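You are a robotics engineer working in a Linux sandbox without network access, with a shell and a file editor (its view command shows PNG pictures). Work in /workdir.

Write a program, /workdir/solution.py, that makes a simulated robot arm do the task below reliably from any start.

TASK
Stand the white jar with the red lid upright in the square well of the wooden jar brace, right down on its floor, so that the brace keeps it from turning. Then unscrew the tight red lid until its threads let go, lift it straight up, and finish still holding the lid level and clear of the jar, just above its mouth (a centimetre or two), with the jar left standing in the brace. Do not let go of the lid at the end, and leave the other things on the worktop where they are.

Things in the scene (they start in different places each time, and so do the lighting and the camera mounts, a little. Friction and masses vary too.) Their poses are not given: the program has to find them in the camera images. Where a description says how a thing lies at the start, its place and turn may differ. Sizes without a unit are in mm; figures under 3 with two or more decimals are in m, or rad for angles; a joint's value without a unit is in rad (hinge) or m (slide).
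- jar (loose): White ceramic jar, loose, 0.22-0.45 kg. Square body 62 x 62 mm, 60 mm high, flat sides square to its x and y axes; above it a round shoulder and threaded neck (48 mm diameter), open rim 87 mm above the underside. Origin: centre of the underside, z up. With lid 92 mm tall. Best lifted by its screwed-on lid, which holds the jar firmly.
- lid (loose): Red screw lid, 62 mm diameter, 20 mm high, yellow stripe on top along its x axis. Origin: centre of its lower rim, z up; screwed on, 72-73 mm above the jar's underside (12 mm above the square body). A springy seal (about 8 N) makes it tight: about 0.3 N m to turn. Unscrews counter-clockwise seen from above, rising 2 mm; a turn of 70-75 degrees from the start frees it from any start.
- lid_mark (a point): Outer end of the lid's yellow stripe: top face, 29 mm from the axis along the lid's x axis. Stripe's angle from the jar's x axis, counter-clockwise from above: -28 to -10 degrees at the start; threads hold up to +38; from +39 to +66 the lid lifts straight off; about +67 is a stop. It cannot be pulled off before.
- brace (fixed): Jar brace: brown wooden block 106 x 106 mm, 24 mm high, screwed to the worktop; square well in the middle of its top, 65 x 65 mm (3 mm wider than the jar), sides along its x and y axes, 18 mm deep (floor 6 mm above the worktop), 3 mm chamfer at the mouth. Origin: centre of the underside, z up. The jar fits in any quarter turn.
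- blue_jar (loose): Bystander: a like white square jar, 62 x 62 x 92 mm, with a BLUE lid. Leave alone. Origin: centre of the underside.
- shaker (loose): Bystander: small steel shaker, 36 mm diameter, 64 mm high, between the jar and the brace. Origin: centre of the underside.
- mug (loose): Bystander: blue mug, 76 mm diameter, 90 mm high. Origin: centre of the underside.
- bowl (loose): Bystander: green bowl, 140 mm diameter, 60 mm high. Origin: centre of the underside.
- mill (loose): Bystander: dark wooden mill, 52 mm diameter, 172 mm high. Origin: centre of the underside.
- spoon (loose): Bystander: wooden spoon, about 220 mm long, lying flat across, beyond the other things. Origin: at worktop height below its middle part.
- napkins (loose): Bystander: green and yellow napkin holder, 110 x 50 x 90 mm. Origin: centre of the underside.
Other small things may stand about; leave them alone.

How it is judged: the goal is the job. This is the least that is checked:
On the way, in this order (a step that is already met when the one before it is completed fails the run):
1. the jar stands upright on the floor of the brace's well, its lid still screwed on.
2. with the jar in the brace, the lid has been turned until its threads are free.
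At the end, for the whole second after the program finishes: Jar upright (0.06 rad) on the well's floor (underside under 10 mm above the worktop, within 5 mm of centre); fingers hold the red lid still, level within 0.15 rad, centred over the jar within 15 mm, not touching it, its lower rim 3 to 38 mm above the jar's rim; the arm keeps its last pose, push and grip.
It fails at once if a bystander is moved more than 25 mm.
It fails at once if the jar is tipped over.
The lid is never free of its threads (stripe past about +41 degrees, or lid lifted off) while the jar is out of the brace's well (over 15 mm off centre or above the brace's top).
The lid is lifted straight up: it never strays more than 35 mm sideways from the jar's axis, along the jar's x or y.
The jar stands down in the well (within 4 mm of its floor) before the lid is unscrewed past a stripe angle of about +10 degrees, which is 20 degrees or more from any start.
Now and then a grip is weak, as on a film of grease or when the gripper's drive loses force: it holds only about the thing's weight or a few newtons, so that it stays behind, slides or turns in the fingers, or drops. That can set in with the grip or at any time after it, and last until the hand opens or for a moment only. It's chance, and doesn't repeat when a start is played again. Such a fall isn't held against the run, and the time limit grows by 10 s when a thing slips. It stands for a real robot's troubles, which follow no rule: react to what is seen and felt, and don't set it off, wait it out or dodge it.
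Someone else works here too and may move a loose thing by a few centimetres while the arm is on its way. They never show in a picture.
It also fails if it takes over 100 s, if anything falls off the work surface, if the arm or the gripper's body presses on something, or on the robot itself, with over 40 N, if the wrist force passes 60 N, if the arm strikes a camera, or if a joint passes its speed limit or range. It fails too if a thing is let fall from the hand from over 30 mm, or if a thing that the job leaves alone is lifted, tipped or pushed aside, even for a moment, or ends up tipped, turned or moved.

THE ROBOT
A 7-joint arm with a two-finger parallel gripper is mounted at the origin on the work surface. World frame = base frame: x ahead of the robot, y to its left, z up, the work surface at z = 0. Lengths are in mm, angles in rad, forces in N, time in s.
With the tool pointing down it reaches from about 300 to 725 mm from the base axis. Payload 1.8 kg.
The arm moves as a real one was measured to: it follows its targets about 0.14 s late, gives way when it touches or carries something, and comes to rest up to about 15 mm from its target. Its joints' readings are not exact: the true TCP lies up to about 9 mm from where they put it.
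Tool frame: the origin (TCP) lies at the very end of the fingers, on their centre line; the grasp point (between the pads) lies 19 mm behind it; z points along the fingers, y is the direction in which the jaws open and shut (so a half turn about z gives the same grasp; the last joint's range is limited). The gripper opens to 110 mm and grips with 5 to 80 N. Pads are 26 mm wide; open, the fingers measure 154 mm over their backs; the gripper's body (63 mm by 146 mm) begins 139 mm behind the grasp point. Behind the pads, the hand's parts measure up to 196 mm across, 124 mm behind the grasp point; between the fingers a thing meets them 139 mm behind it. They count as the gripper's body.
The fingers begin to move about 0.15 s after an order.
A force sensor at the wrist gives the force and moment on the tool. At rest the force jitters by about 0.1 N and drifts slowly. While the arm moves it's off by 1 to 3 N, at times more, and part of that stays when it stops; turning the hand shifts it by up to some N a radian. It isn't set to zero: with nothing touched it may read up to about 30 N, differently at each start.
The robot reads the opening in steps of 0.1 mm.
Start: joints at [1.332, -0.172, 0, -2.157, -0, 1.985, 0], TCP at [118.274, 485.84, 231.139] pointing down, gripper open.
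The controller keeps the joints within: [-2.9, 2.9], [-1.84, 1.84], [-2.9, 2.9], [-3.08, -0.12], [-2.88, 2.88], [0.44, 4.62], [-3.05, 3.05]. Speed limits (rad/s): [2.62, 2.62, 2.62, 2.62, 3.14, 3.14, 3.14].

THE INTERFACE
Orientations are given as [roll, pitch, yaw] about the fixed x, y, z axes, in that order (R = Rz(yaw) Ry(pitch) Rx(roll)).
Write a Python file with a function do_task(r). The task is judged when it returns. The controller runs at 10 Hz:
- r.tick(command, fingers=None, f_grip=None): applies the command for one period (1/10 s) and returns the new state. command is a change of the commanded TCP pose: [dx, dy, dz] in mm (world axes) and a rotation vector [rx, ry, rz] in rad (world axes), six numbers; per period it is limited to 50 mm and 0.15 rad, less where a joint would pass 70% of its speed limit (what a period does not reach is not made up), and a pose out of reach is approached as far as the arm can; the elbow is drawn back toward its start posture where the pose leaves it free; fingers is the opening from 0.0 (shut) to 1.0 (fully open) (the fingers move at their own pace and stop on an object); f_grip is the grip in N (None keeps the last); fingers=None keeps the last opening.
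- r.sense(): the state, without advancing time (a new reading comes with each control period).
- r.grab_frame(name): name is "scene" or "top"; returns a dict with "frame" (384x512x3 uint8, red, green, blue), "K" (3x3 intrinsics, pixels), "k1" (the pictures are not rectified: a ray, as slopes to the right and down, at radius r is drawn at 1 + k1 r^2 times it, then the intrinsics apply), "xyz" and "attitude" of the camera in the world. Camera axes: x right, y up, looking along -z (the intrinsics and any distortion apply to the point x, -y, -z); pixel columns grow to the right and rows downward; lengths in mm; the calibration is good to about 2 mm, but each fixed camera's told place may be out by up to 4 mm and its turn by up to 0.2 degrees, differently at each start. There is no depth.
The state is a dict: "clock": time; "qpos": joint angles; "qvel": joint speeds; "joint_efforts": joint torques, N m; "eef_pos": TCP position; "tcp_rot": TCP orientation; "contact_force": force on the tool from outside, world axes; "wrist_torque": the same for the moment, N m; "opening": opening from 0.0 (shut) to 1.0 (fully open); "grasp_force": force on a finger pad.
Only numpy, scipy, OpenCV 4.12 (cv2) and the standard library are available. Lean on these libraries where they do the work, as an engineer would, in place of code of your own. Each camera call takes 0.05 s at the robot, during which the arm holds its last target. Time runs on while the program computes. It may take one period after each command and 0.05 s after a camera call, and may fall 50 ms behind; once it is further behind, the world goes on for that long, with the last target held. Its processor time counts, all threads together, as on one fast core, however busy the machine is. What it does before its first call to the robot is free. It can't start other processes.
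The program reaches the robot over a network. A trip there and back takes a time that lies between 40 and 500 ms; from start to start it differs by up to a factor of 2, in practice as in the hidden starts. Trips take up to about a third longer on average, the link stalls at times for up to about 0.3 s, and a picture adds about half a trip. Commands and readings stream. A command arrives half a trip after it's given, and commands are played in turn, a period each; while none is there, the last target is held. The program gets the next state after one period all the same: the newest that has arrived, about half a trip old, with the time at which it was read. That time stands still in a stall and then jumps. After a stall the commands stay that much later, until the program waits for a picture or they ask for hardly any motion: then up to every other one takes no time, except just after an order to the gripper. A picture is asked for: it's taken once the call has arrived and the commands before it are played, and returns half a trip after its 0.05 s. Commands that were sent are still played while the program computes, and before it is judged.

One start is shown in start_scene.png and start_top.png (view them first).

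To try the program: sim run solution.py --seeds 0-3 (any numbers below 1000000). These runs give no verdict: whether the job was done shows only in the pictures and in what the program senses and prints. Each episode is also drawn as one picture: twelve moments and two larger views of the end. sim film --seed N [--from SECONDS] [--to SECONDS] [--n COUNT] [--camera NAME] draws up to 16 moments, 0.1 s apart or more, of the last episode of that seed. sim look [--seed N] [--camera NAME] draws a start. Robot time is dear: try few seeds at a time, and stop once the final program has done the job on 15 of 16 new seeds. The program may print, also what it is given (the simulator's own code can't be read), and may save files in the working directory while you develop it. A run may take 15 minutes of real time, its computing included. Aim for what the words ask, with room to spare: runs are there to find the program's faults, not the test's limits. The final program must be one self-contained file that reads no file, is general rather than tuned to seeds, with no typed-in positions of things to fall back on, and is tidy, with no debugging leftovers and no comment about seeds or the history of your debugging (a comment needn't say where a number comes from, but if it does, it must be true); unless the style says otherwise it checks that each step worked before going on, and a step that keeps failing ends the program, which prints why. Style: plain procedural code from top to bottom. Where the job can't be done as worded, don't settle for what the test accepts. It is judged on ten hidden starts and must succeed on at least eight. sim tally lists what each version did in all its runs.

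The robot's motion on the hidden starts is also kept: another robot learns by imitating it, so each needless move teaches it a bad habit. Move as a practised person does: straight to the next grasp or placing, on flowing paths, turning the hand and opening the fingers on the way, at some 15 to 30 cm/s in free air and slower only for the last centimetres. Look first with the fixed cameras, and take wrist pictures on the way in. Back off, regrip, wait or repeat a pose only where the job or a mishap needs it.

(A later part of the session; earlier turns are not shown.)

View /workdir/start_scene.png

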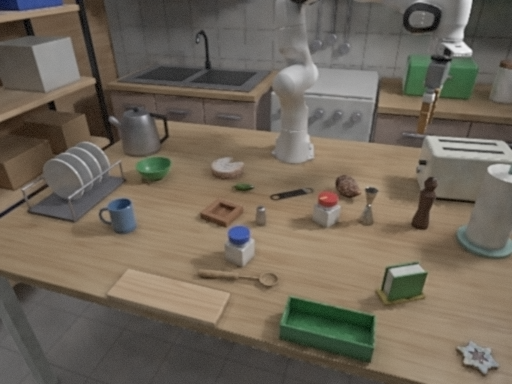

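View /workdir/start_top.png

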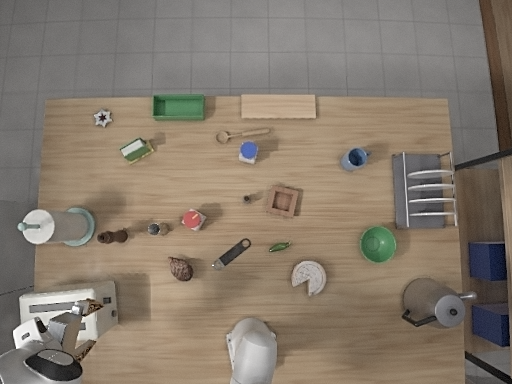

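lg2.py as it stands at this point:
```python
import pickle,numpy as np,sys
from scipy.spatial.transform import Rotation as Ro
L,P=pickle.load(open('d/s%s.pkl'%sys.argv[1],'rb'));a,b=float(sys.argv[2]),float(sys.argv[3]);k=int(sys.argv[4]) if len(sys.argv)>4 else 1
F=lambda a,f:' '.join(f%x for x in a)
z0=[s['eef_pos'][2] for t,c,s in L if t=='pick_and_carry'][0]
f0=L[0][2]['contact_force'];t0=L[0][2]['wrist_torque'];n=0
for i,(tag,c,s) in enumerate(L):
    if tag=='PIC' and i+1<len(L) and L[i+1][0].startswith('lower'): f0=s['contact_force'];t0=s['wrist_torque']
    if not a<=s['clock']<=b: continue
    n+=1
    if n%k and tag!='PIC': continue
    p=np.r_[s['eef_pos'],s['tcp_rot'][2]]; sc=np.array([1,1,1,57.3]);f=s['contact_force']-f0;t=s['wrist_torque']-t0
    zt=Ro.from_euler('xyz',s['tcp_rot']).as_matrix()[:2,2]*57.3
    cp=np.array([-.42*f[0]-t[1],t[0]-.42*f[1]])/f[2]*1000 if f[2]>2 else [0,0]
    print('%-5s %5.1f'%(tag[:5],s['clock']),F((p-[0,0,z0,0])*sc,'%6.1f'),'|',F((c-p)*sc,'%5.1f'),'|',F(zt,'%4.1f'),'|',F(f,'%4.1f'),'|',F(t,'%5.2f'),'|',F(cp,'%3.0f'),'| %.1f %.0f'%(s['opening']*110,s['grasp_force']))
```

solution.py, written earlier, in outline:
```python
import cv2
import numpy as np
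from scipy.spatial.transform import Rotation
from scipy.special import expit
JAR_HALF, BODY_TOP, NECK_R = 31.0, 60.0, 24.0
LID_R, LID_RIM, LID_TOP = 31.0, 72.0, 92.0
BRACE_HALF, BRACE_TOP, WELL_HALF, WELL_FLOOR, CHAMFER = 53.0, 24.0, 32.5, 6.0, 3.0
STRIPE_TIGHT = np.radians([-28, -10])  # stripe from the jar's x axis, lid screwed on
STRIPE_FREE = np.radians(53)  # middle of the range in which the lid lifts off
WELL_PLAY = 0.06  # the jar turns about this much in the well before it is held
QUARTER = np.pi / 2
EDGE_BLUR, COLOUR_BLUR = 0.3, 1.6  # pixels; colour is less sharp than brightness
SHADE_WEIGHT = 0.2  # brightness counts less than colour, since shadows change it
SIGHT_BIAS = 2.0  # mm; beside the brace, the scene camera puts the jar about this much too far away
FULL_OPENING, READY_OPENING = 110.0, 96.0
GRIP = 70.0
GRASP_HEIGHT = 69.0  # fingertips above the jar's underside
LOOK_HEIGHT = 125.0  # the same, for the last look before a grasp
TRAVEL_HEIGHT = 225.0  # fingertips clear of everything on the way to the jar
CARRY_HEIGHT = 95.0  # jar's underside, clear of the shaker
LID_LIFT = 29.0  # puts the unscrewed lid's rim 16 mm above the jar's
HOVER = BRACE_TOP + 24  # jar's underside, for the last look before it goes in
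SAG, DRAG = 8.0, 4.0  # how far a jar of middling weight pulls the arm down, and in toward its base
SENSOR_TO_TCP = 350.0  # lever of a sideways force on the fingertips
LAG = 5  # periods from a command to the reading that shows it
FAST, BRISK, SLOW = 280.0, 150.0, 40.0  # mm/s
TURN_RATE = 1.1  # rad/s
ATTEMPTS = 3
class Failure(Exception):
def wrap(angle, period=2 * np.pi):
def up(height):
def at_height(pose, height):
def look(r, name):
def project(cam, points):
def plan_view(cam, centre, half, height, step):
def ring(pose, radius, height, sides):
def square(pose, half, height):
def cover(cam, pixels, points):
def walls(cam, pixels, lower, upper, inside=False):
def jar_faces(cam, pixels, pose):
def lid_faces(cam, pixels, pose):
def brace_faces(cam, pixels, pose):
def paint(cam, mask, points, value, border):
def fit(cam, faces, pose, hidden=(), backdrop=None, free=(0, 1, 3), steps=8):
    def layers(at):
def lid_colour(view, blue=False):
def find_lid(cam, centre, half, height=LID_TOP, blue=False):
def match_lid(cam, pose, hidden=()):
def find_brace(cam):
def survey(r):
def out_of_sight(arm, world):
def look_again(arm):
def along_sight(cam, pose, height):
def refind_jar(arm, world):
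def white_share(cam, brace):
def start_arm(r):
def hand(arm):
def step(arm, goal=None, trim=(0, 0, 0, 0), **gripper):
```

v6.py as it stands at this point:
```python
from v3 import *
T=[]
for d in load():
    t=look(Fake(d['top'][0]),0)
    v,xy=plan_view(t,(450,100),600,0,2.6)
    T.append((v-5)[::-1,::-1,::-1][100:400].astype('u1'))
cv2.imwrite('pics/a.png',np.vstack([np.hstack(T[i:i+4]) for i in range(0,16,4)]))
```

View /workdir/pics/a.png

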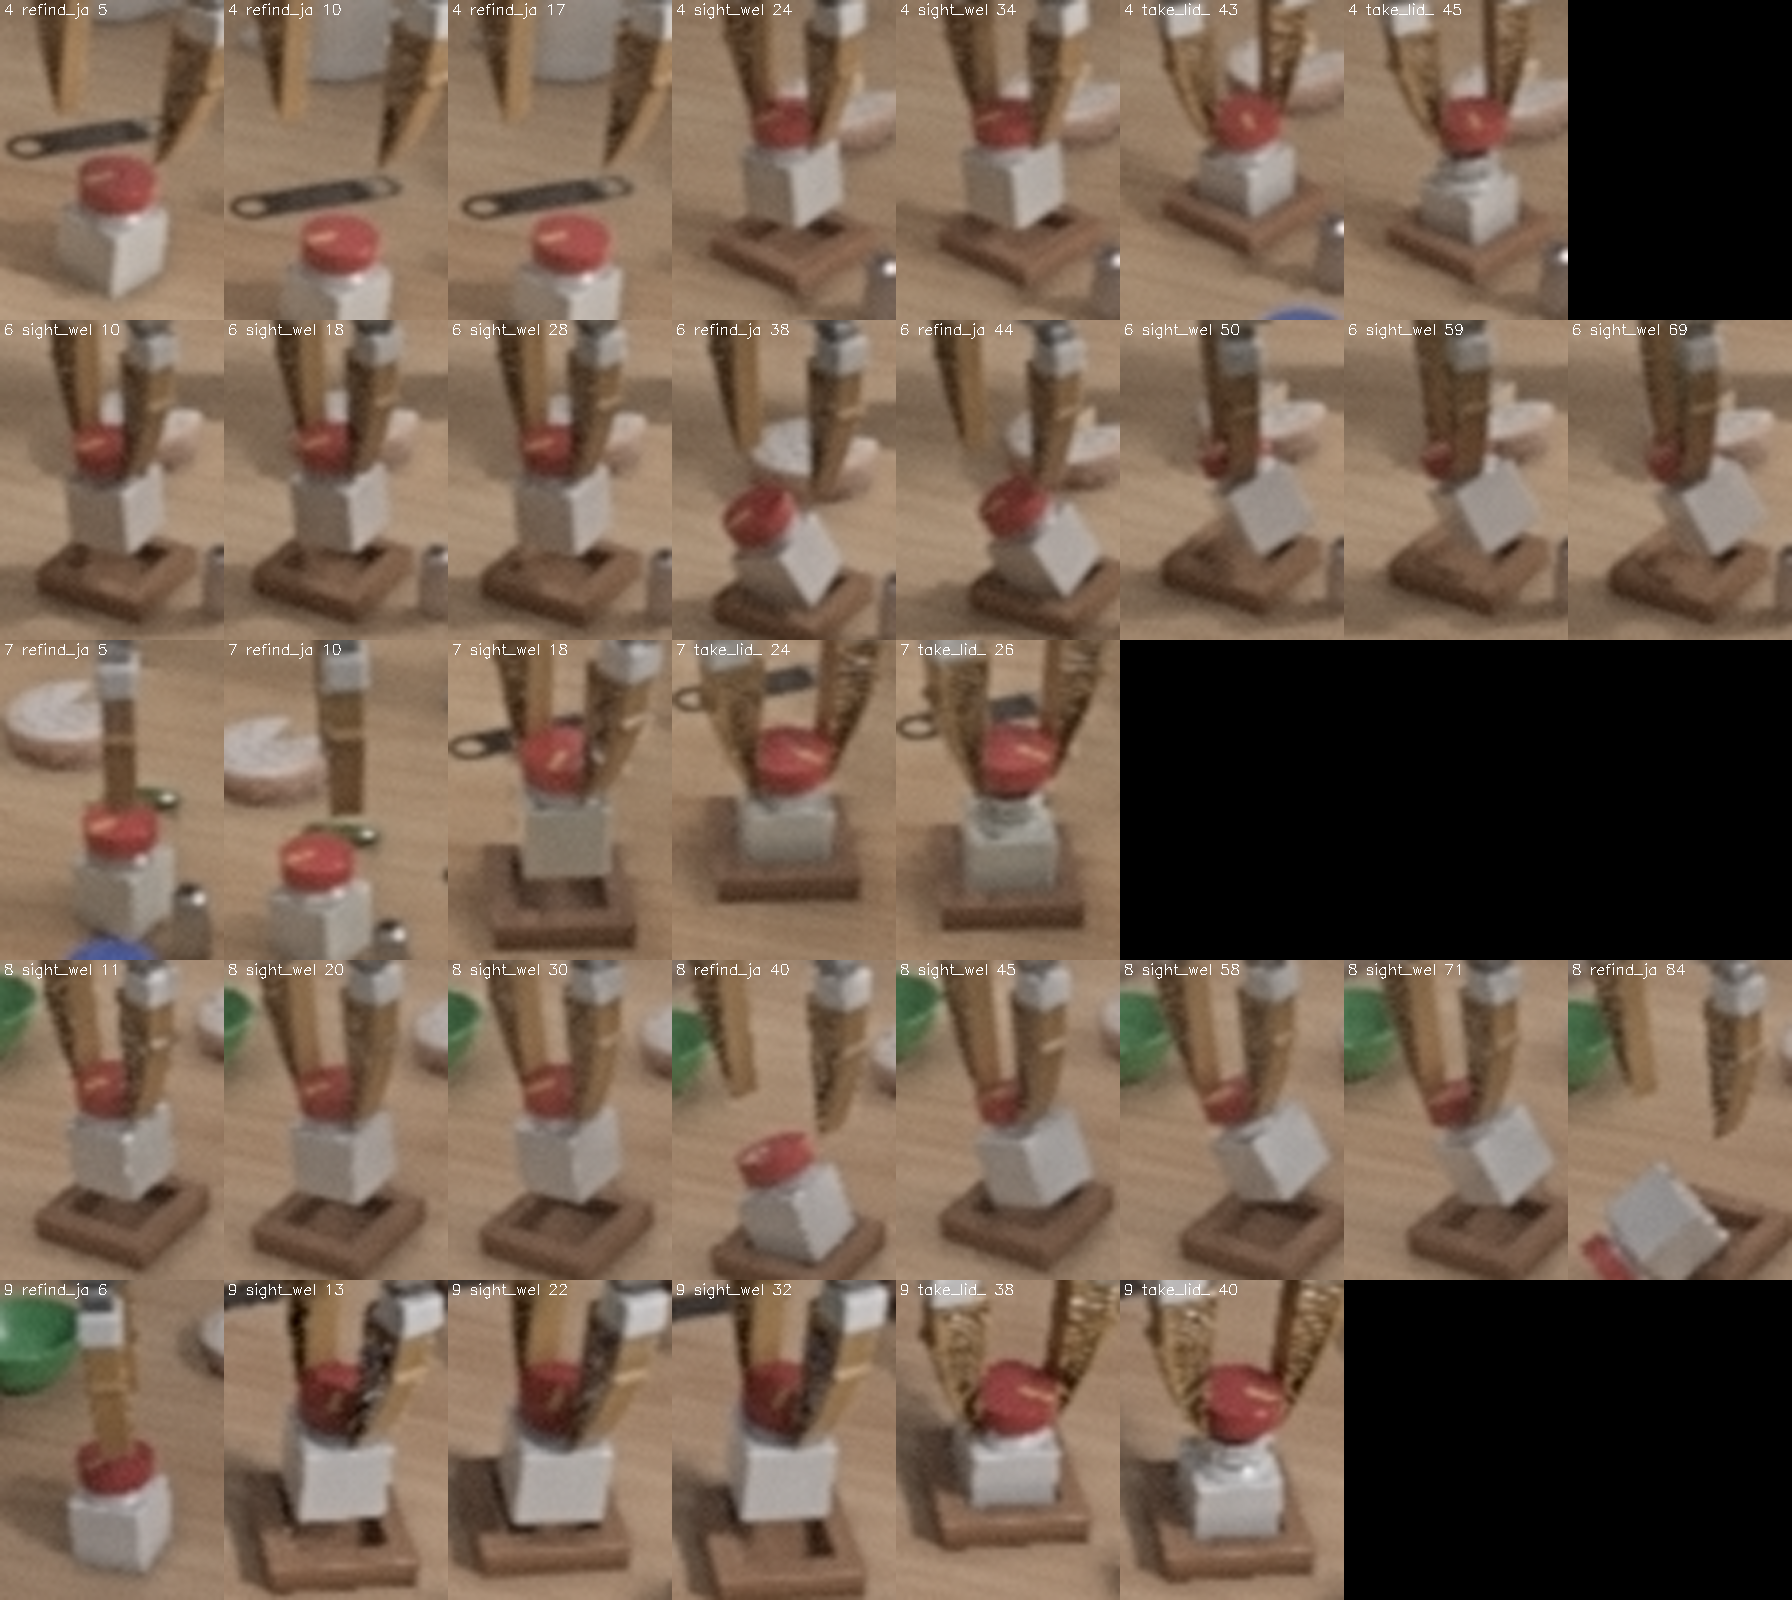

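```bash
cd /workdir; python3 lg2.py 4 12 16.2 | cut -c1-75,110-; python3 lg2.py 7 13 16.5 2| cut -c1-75,110-; python3 lg2.py 7 18.5 22 2; cat > pz.py <<'E'
import pickle,sys,numpy as np,cv2
from solution import *
class Fake:
    def __init__(s,c): s.c=c
    def grab_frame(s,n): return s.c
row=[]
for sd in sys.argv[1:]:
    L,P=pickle.load(open('d/s%s.pkl'%sd,'rb'))
    tag,n,f,st=P[-1]
    c=look(Fake(f),0);p=st['eef_pos'];u,v=project(c,p)[0].astype(int)
    im=cv2.resize(c['frame'][v-30:v+36,u-22:u+22,::-1],None,fx=7,fy=7,interpolation=cv2.INTER_CUBIC)
    cv2.putText(im,'%s %.1f'%(sd,st['opening']*110),(3,14),0,.5,(255,255,255));row.append(im)
row+=[row[0]*0]*(-len(row)%6)
cv2.imwrite('pics/a.png',np.vstack([np.hstack(row[i:i+6]) for i in range(0,len(row),6)]))
E
python3 pz.py 4 7 5 9 10 11
```

View /workdir/pics/a.png

```text
close  12.0  509.4  131.4    3.7  -29.0 |   0.6   0.1   0.1  -1.1 | -0.5 -0 0.05 |   0   0 | 96.0 0
close  12.1  509.4  131.6    3.7  -29.1 |   0.5  -0.1  -1.5  -1.1 | -0.5 -0 0.05 |   0   0 | 96.0 0
close  12.2  509.4  131.8    3.7  -29.1 |   0.4  -0.3  -2.7  -1.0 | -0.5 -0 0.04 |   0   0 | 96.0 0
close  12.3  509.4  132.0    3.7  -29.1 |   0.3  -0.5  -3.5  -1.0 | -0.5 -0 0.05 |   0   0 | 96.0 0
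close  12.4  509.3  132.2    3.7  -29.1 |   0.2  -0.7  -4.0  -1.0 | -0.5 -0 0.05 |   0   0 | 96.0 0
close  12.6  509.4  132.3    3.7  -29.1 |   0.0  -0.9  -4.4  -1.0 | -0.4 -0 0.05 |   0   0 | 96.0 0
close  12.6  509.4  132.4    3.4  -29.1 |  -0.0  -1.0  -4.8  -1.0 | -0.4 -0 0.06 |   0   0 | 96.0 0
close  12.8  509.1  132.3    2.7  -29.1 |   0.2  -1.0  -4.9  -1.0 | -0.4 -0 0.04 |   0   0 | 96.0 0
close  12.8  508.8  132.2    1.9  -29.1 |   0.5  -1.0  -4.8  -1.0 | -0.4 -0 0.05 |   0   0 | 96.0 0
close  12.9  508.5  132.2    1.3  -29.1 |   0.8  -0.9  -4.5  -0.9 | -0.4 -0 0.06 |   0   0 | 96.0 0
close  13.0  508.5  132.2    0.8  -29.1 |   0.9  -0.9  -4.2  -0.9 | -0.4 -0 0.05 |   0   0 | 96.0 0
close  13.1  508.4  132.1    0.2  -29.2 |   1.0  -0.9  -3.6  -0.9 | -0.4 -0 0.05 |   0   0 | 96.0 0
close  13.2  508.3  132.1   -0.6  -29.2 |   1.1  -0.8  -2.8  -0.9 | -0.4 -0 0.05 |   0   0 | 96.0 0
close  13.3  508.3  132.1   -1.2  -29.2 |   1.1  -0.8  -2.2  -0.9 | -0.4 -0 0.05 |   0   0 | 96.0 0
close  13.4  508.3  132.1   -1.6  -29.2 |   1.1  -0.8  -1.8  -0.9 | -0.4 -0 0.05 |   0   0 | 96.0 0
close  13.5  508.3  132.1   -1.7  -29.2 |   1.1  -0.8  -1.6  -0.9 | -0.4 -0 0.05 |   0   0 | 96.0 0
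close  13.7  509.1  132.6   -1.6  -29.1 |   0.3  -1.3  -1.8  -0.9 | -0.3 -0 0.07 |  35 -159 | 63.9 2
close  13.7  509.9  133.8   -1.6  -29.1 |  -0.5  -2.5  -1.8  -1.0 | -0.1  0 0.06 |   0   0 | 54.7 70
pick_  13.8  510.0  133.5   -1.6  -29.1 |  -0.6  -2.3  -0.3  -1.0 | -0.1  0 0.06 |   0   0 | 54.7 70
pick_  14.0  510.2  134.4   -1.5  -29.0 |  -0.8  -3.1   5.6  -1.0 | -0.0  0 0.04 |   0   0 | 59.0 9
pick_  14.0  510.4  134.9   -1.5  -29.0 |  -1.0  -3.6  17.6  -1.1 |  0.0  0 0.04 |   0   0 | 59.0 8
pick_  14.2  510.4  134.9   -1.5  -29.0 |  -1.0  -3.7  34.1  -1.1 |  0.0  0 0.05 |   0   0 | 59.0 8
pick_  14.2  510.4  134.9   -1.5  -29.0 |  -1.0  -3.7  52.1  -1.1 |  0.0  0 0.05 |   0   0 | 59.0 8
pick_  14.3  510.5  134.9   -1.4  -29.0 |  -1.1  -4.0  69.8  -1.0 |  0.0  0 0.05 |   0   0 | 59.0 8
pick_  14.4  511.0  135.2   -0.1  -29.0 |  -2.1  -7.5  84.1  -0.9 |  0.0  0 0.04 |   0   0 | 59.0 8
pick_  14.6  511.3  135.6    7.6  -29.0 |  -4.0 -17.5  87.4  -0.5 | -0.2  0 0.04 |   0   0 | 59.1 8
pick_  14.6  512.0  136.0   20.8  -29.0 |  -7.6 -35.5  79.3   0.2 | -0.3  0 0.04 |   0   0 | 58.0 8
pick_  14.8  512.7  135.9   41.9  -29.1 | -11.9 -58.5  59.5   1.2 | -0.4  0 0.05 |   0   0 | 10.7 0
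open_  14.8  512.5  134.1   62.4  -29.3 | -11.7 -18.1   9.4   1.4 | -0.3  0 0.05 |   0   0 | 1.3 0
open_  14.9  511.6  129.7   79.9  -29.6 | -10.9 -13.7  -8.0   1.8 | -0.1  0 0.04 |   0   0 | 0.5 0
open_  15.1  510.2  120.0   91.6  -29.5 |  -9.5  -3.9 -19.7   1.6 | -0.0  0 0.05 |   0   0 | 0.5 0
open_  15.2  510.2  103.8   97.8  -28.9 |  -9.5  12.2 -25.9   1.1 |  0.0  0 0.06 |   0   0 | 0.5 0
open_  15.2  509.5   97.6   93.7  -29.0 |  -8.7  18.4 -21.8   1.2 |  0.1  0 0.05 |   0   0 | 1.0 0
open_  15.3  505.3  103.9   83.1  -28.2 |  -4.5  12.2 -11.2   0.4 | -0.1  0 0.05 |   0   0 | 26.3 0
open_  15.5  499.5  113.4   72.1  -27.4 |   1.2   2.7  -0.2  -0.5 | -0.6  0 0.04 |   0   0 | 76.6 0
open_  15.6  498.2  116.4   69.4  -27.1 |   2.5  -0.3   2.5  -0.7 | -0.7  0 0.05 |   0   0 | 93.2 0
put_j  15.7  498.5  116.7   69.3  -27.1 |   2.2  -0.6   3.8  -0.7 | -0.7  0 0.05 |   0   0 | 95.6 0
put_j  15.7  498.7  116.7   69.4  -27.1 |   2.1  -0.6   8.7  -0.7 | -0.6  0 0.05 |   0   0 | 96.0 0
put_j  15.8  498.7  116.7   69.4  -27.1 |   2.0  -0.7  18.0  -0.7 | -0.6  0 0.05 |   0   0 | 96.0 0
put_j  15.9  498.8  116.7   69.4  -27.1 |   2.0  -0.7  28.3  -0.7 | -0.6  0 0.05 |   0   0 | 96.0 0
put_j  16.0  498.8  116.7   69.4  -27.1 |   2.0  -0.7  35.4  -0.7 | -0.6  0 0.05 |   0   0 | 96.0 0
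put_j  16.1  498.8  116.7   69.5  -27.1 |   1.9  -0.7  38.2  -0.7 | -0.6  0 0.05 |   0   0 | 96.0 0
close  13.1  486.6  -72.1    5.0  -70.6 |   5.2  -0.1  -7.5  -2.0 | -0.5 -0-0.05 |   0   0 | 96.0 0
close  13.3  487.4  -72.4    4.6  -70.6 |   5.7   0.6 -10.1  -2.3 | -0.4 -0-0.06 |   0   0 | 96.0 0
close  13.5  488.6  -72.3    0.5  -71.0 |   5.3   1.1  -7.4  -2.3 | -0.3 -0-0.06 |   0   0 | 96.0 0
close  13.7  488.6  -71.7   -1.9  -71.3 |   5.8   0.9  -3.9  -2.1 | -0.4 -0-0.06 |   0   0 | 96.0 0
close  13.9  489.4  -71.2   -2.7  -71.6 |   5.0   0.4  -3.1  -1.8 | -0.3 -0-0.05 |   0   0 | 96.0 0
close  14.1  489.9  -70.7   -4.9  -72.0 |   4.4  -0.2  -0.9  -1.5 | -0.3 -0-0.05 |   0   0 | 96.0 0
close  14.3  489.9  -70.2   -5.7  -72.2 |   4.5  -0.7  -0.1  -1.3 | -0.4 -0-0.06 |   0   0 | 96.0 0
close  14.5  493.5  -70.0   -4.6  -72.2 |   0.8  -0.9  -1.2  -1.2 |  0.2 -0-0.04 |   0   0 | 63.9 2
pick_  14.7  494.7  -69.5   -4.6  -72.2 |  -0.4  -1.3   0.4  -1.2 |  0.3 -0-0.06 |   0   0 | 55.7 70
pick_  14.9  494.7  -69.5   -4.6  -72.2 |  -0.4  -1.3  18.4  -1.2 |  0.3 -0-0.05 |   0   0 | 55.7 70
pick_  15.1  494.7  -69.6   -4.6  -72.2 |  -0.3  -1.3  52.9  -1.2 |  0.3 -0-0.05 |   0   0 | 55.7 70
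pick_  15.3  494.8  -69.6   -4.6  -72.2 |   0.7   2.5  86.0  -0.5 |  0.3 -0-0.05 |   0   0 | 55.7 70
pick_  15.5  493.3  -69.8   -3.7  -72.2 |  10.8  29.4 100.9   4.5 | -0.1 -0-0.06 |   0   0 | 55.7 70
pick_  15.7  490.7  -69.9   12.2  -72.3 |  28.1  75.7  86.1  13.1 | -1.3 -0-0.05 |   0   0 | 55.7 70
pick_  15.9  494.4  -68.6   50.1  -72.2 |  39.5 122.0  48.3  21.8 | -1.1  0-0.05 |   0   0 | 55.7 70
pick_  16.1  498.7  -57.5   78.1  -70.5 |  50.2 157.9  19.9  28.9 | -0.6 -0-0.05 |   0   0 | 55.7 70
pick_  16.3  508.3  -17.9   89.1  -63.4 |  51.1 151.2   1.5  27.8 | -0.1 -0-0.06 |   0   0 | 55.7 70
lower  18.6  557.8  139.2   39.2  -35.4 |  11.7   1.1  -3.5  -1.6 | -1.1  0.4 |  0.7  0.2  0.1 | -0.03  0.01  0.00 |   0   0 | 55.7 70
lower  18.9  559.5  138.0   34.1  -35.6 |  11.8   4.1  -1.7  -2.1 | -1.1  0.4 |  0.9 -0.3  0.9 | -0.02  0.01 -0.00 |   0   0 | 55.7 70
lower  19.0  560.4  138.7   28.4  -35.9 |  10.6   4.4   2.4  -1.9 | -1.1  0.3 |  0.3 -0.4 -0.4 | -0.01  0.02 -0.00 |   0   0 | 55.7 70
lower  19.2  561.2  139.5   24.0  -36.5 |  10.2   3.9   5.1  -1.6 | -1.1  0.3 |  0.4 -0.4 -0.8 | -0.00  0.00  0.00 |   0   0 | 55.7 70
lower  19.4  561.3  140.7   21.3  -36.8 |  10.6   3.2   5.4  -1.3 | -1.1  0.3 | -0.1 -0.6 -0.4 |  0.01  0.01  0.01 |   0   0 | 55.7 70
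lower  19.6  561.6  141.2   20.4  -37.1 |  10.3   2.6   2.9  -1.0 | -1.1  0.2 | -0.3 -0.2  0.0 |  0.01  0.03  0.00 |   0   0 | 55.7 70
lower  19.9  561.9  141.4   19.5  -37.3 |  10.1   2.7   0.3  -0.8 | -1.1  0.2 | -0.7  0.0  1.5 |  0.03  0.25 -0.01 |   0   0 | 55.7 70
lower  20.0  562.1  141.7   18.8  -37.3 |   9.6   2.4   0.7  -0.9 | -1.0  0.1 | -0.3 -0.5  0.7 | -0.02  0.10  0.02 |   0   0 | 55.7 70
lower  20.2  562.3  141.6   15.1  -37.3 |   8.9   2.9   3.4  -0.8 | -1.1  0.1 | -0.6  0.1  1.9 | -0.04  0.33  0.09 |   0   0 | 55.7 70
lower  20.4  562.4  141.7   13.2  -37.3 |   8.9   3.1   2.7  -0.9 | -1.1  0.0 | -1.1 -0.5  2.2 | -0.00  0.36  0.11 |  45  92 | 55.7 70
lower  20.6  562.4  141.7   13.2  -37.2 |   8.3   3.0  -2.3  -0.9 | -1.1 -0.0 | -1.0 -0.4  2.2 | -0.05  0.37  0.09 |  22  46 | 55.7 70
lower  20.8  562.4  141.8   12.6  -37.2 |   8.2   2.9  -6.7  -0.9 | -1.1 -0.1 | -1.0 -0.4  2.6 | -0.08  0.40  0.10 |   8  28 | 55.7 70
lower  21.0  562.7  141.8    8.7  -37.2 |   7.4   2.9  -7.8  -0.9 | -1.2 -0.1 | -1.3 -0.9  2.2 | -0.11  0.53  0.12 |   0 119 | 55.7 70
lower  21.2  562.9  142.0    3.6  -37.2 |   6.4   2.4  -7.7  -0.9 | -1.3 -0.1 | -1.3 -0.4  2.8 | -0.11  0.62  0.13 | -27  26 | 55.7 70
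turn_  21.4  562.7  143.0    1.5  -37.1 |   4.7   0.9  -5.2  -0.1 | -1.3 -0.2 | -2.7 -0.3  6.8 | -0.14  0.97  0.00 |  25   0 | 55.5 70
turn_  21.6  562.7  143.2    1.2  -37.1 |   2.6   0.4  -1.2   5.1 | -1.3 -0.2 | -3.6 -0.2  9.1 | -0.01  1.30 -0.01 |  25   6 | 55.5 70
turn_  21.9  562.9  143.8    0.9  -37.1 |   1.3  -0.3   1.5  16.3 | -1.2 -0.2 | -3.6 -0.7 11.4 | -0.27  1.39 -0.00 |  10   4 | 55.5 70
```

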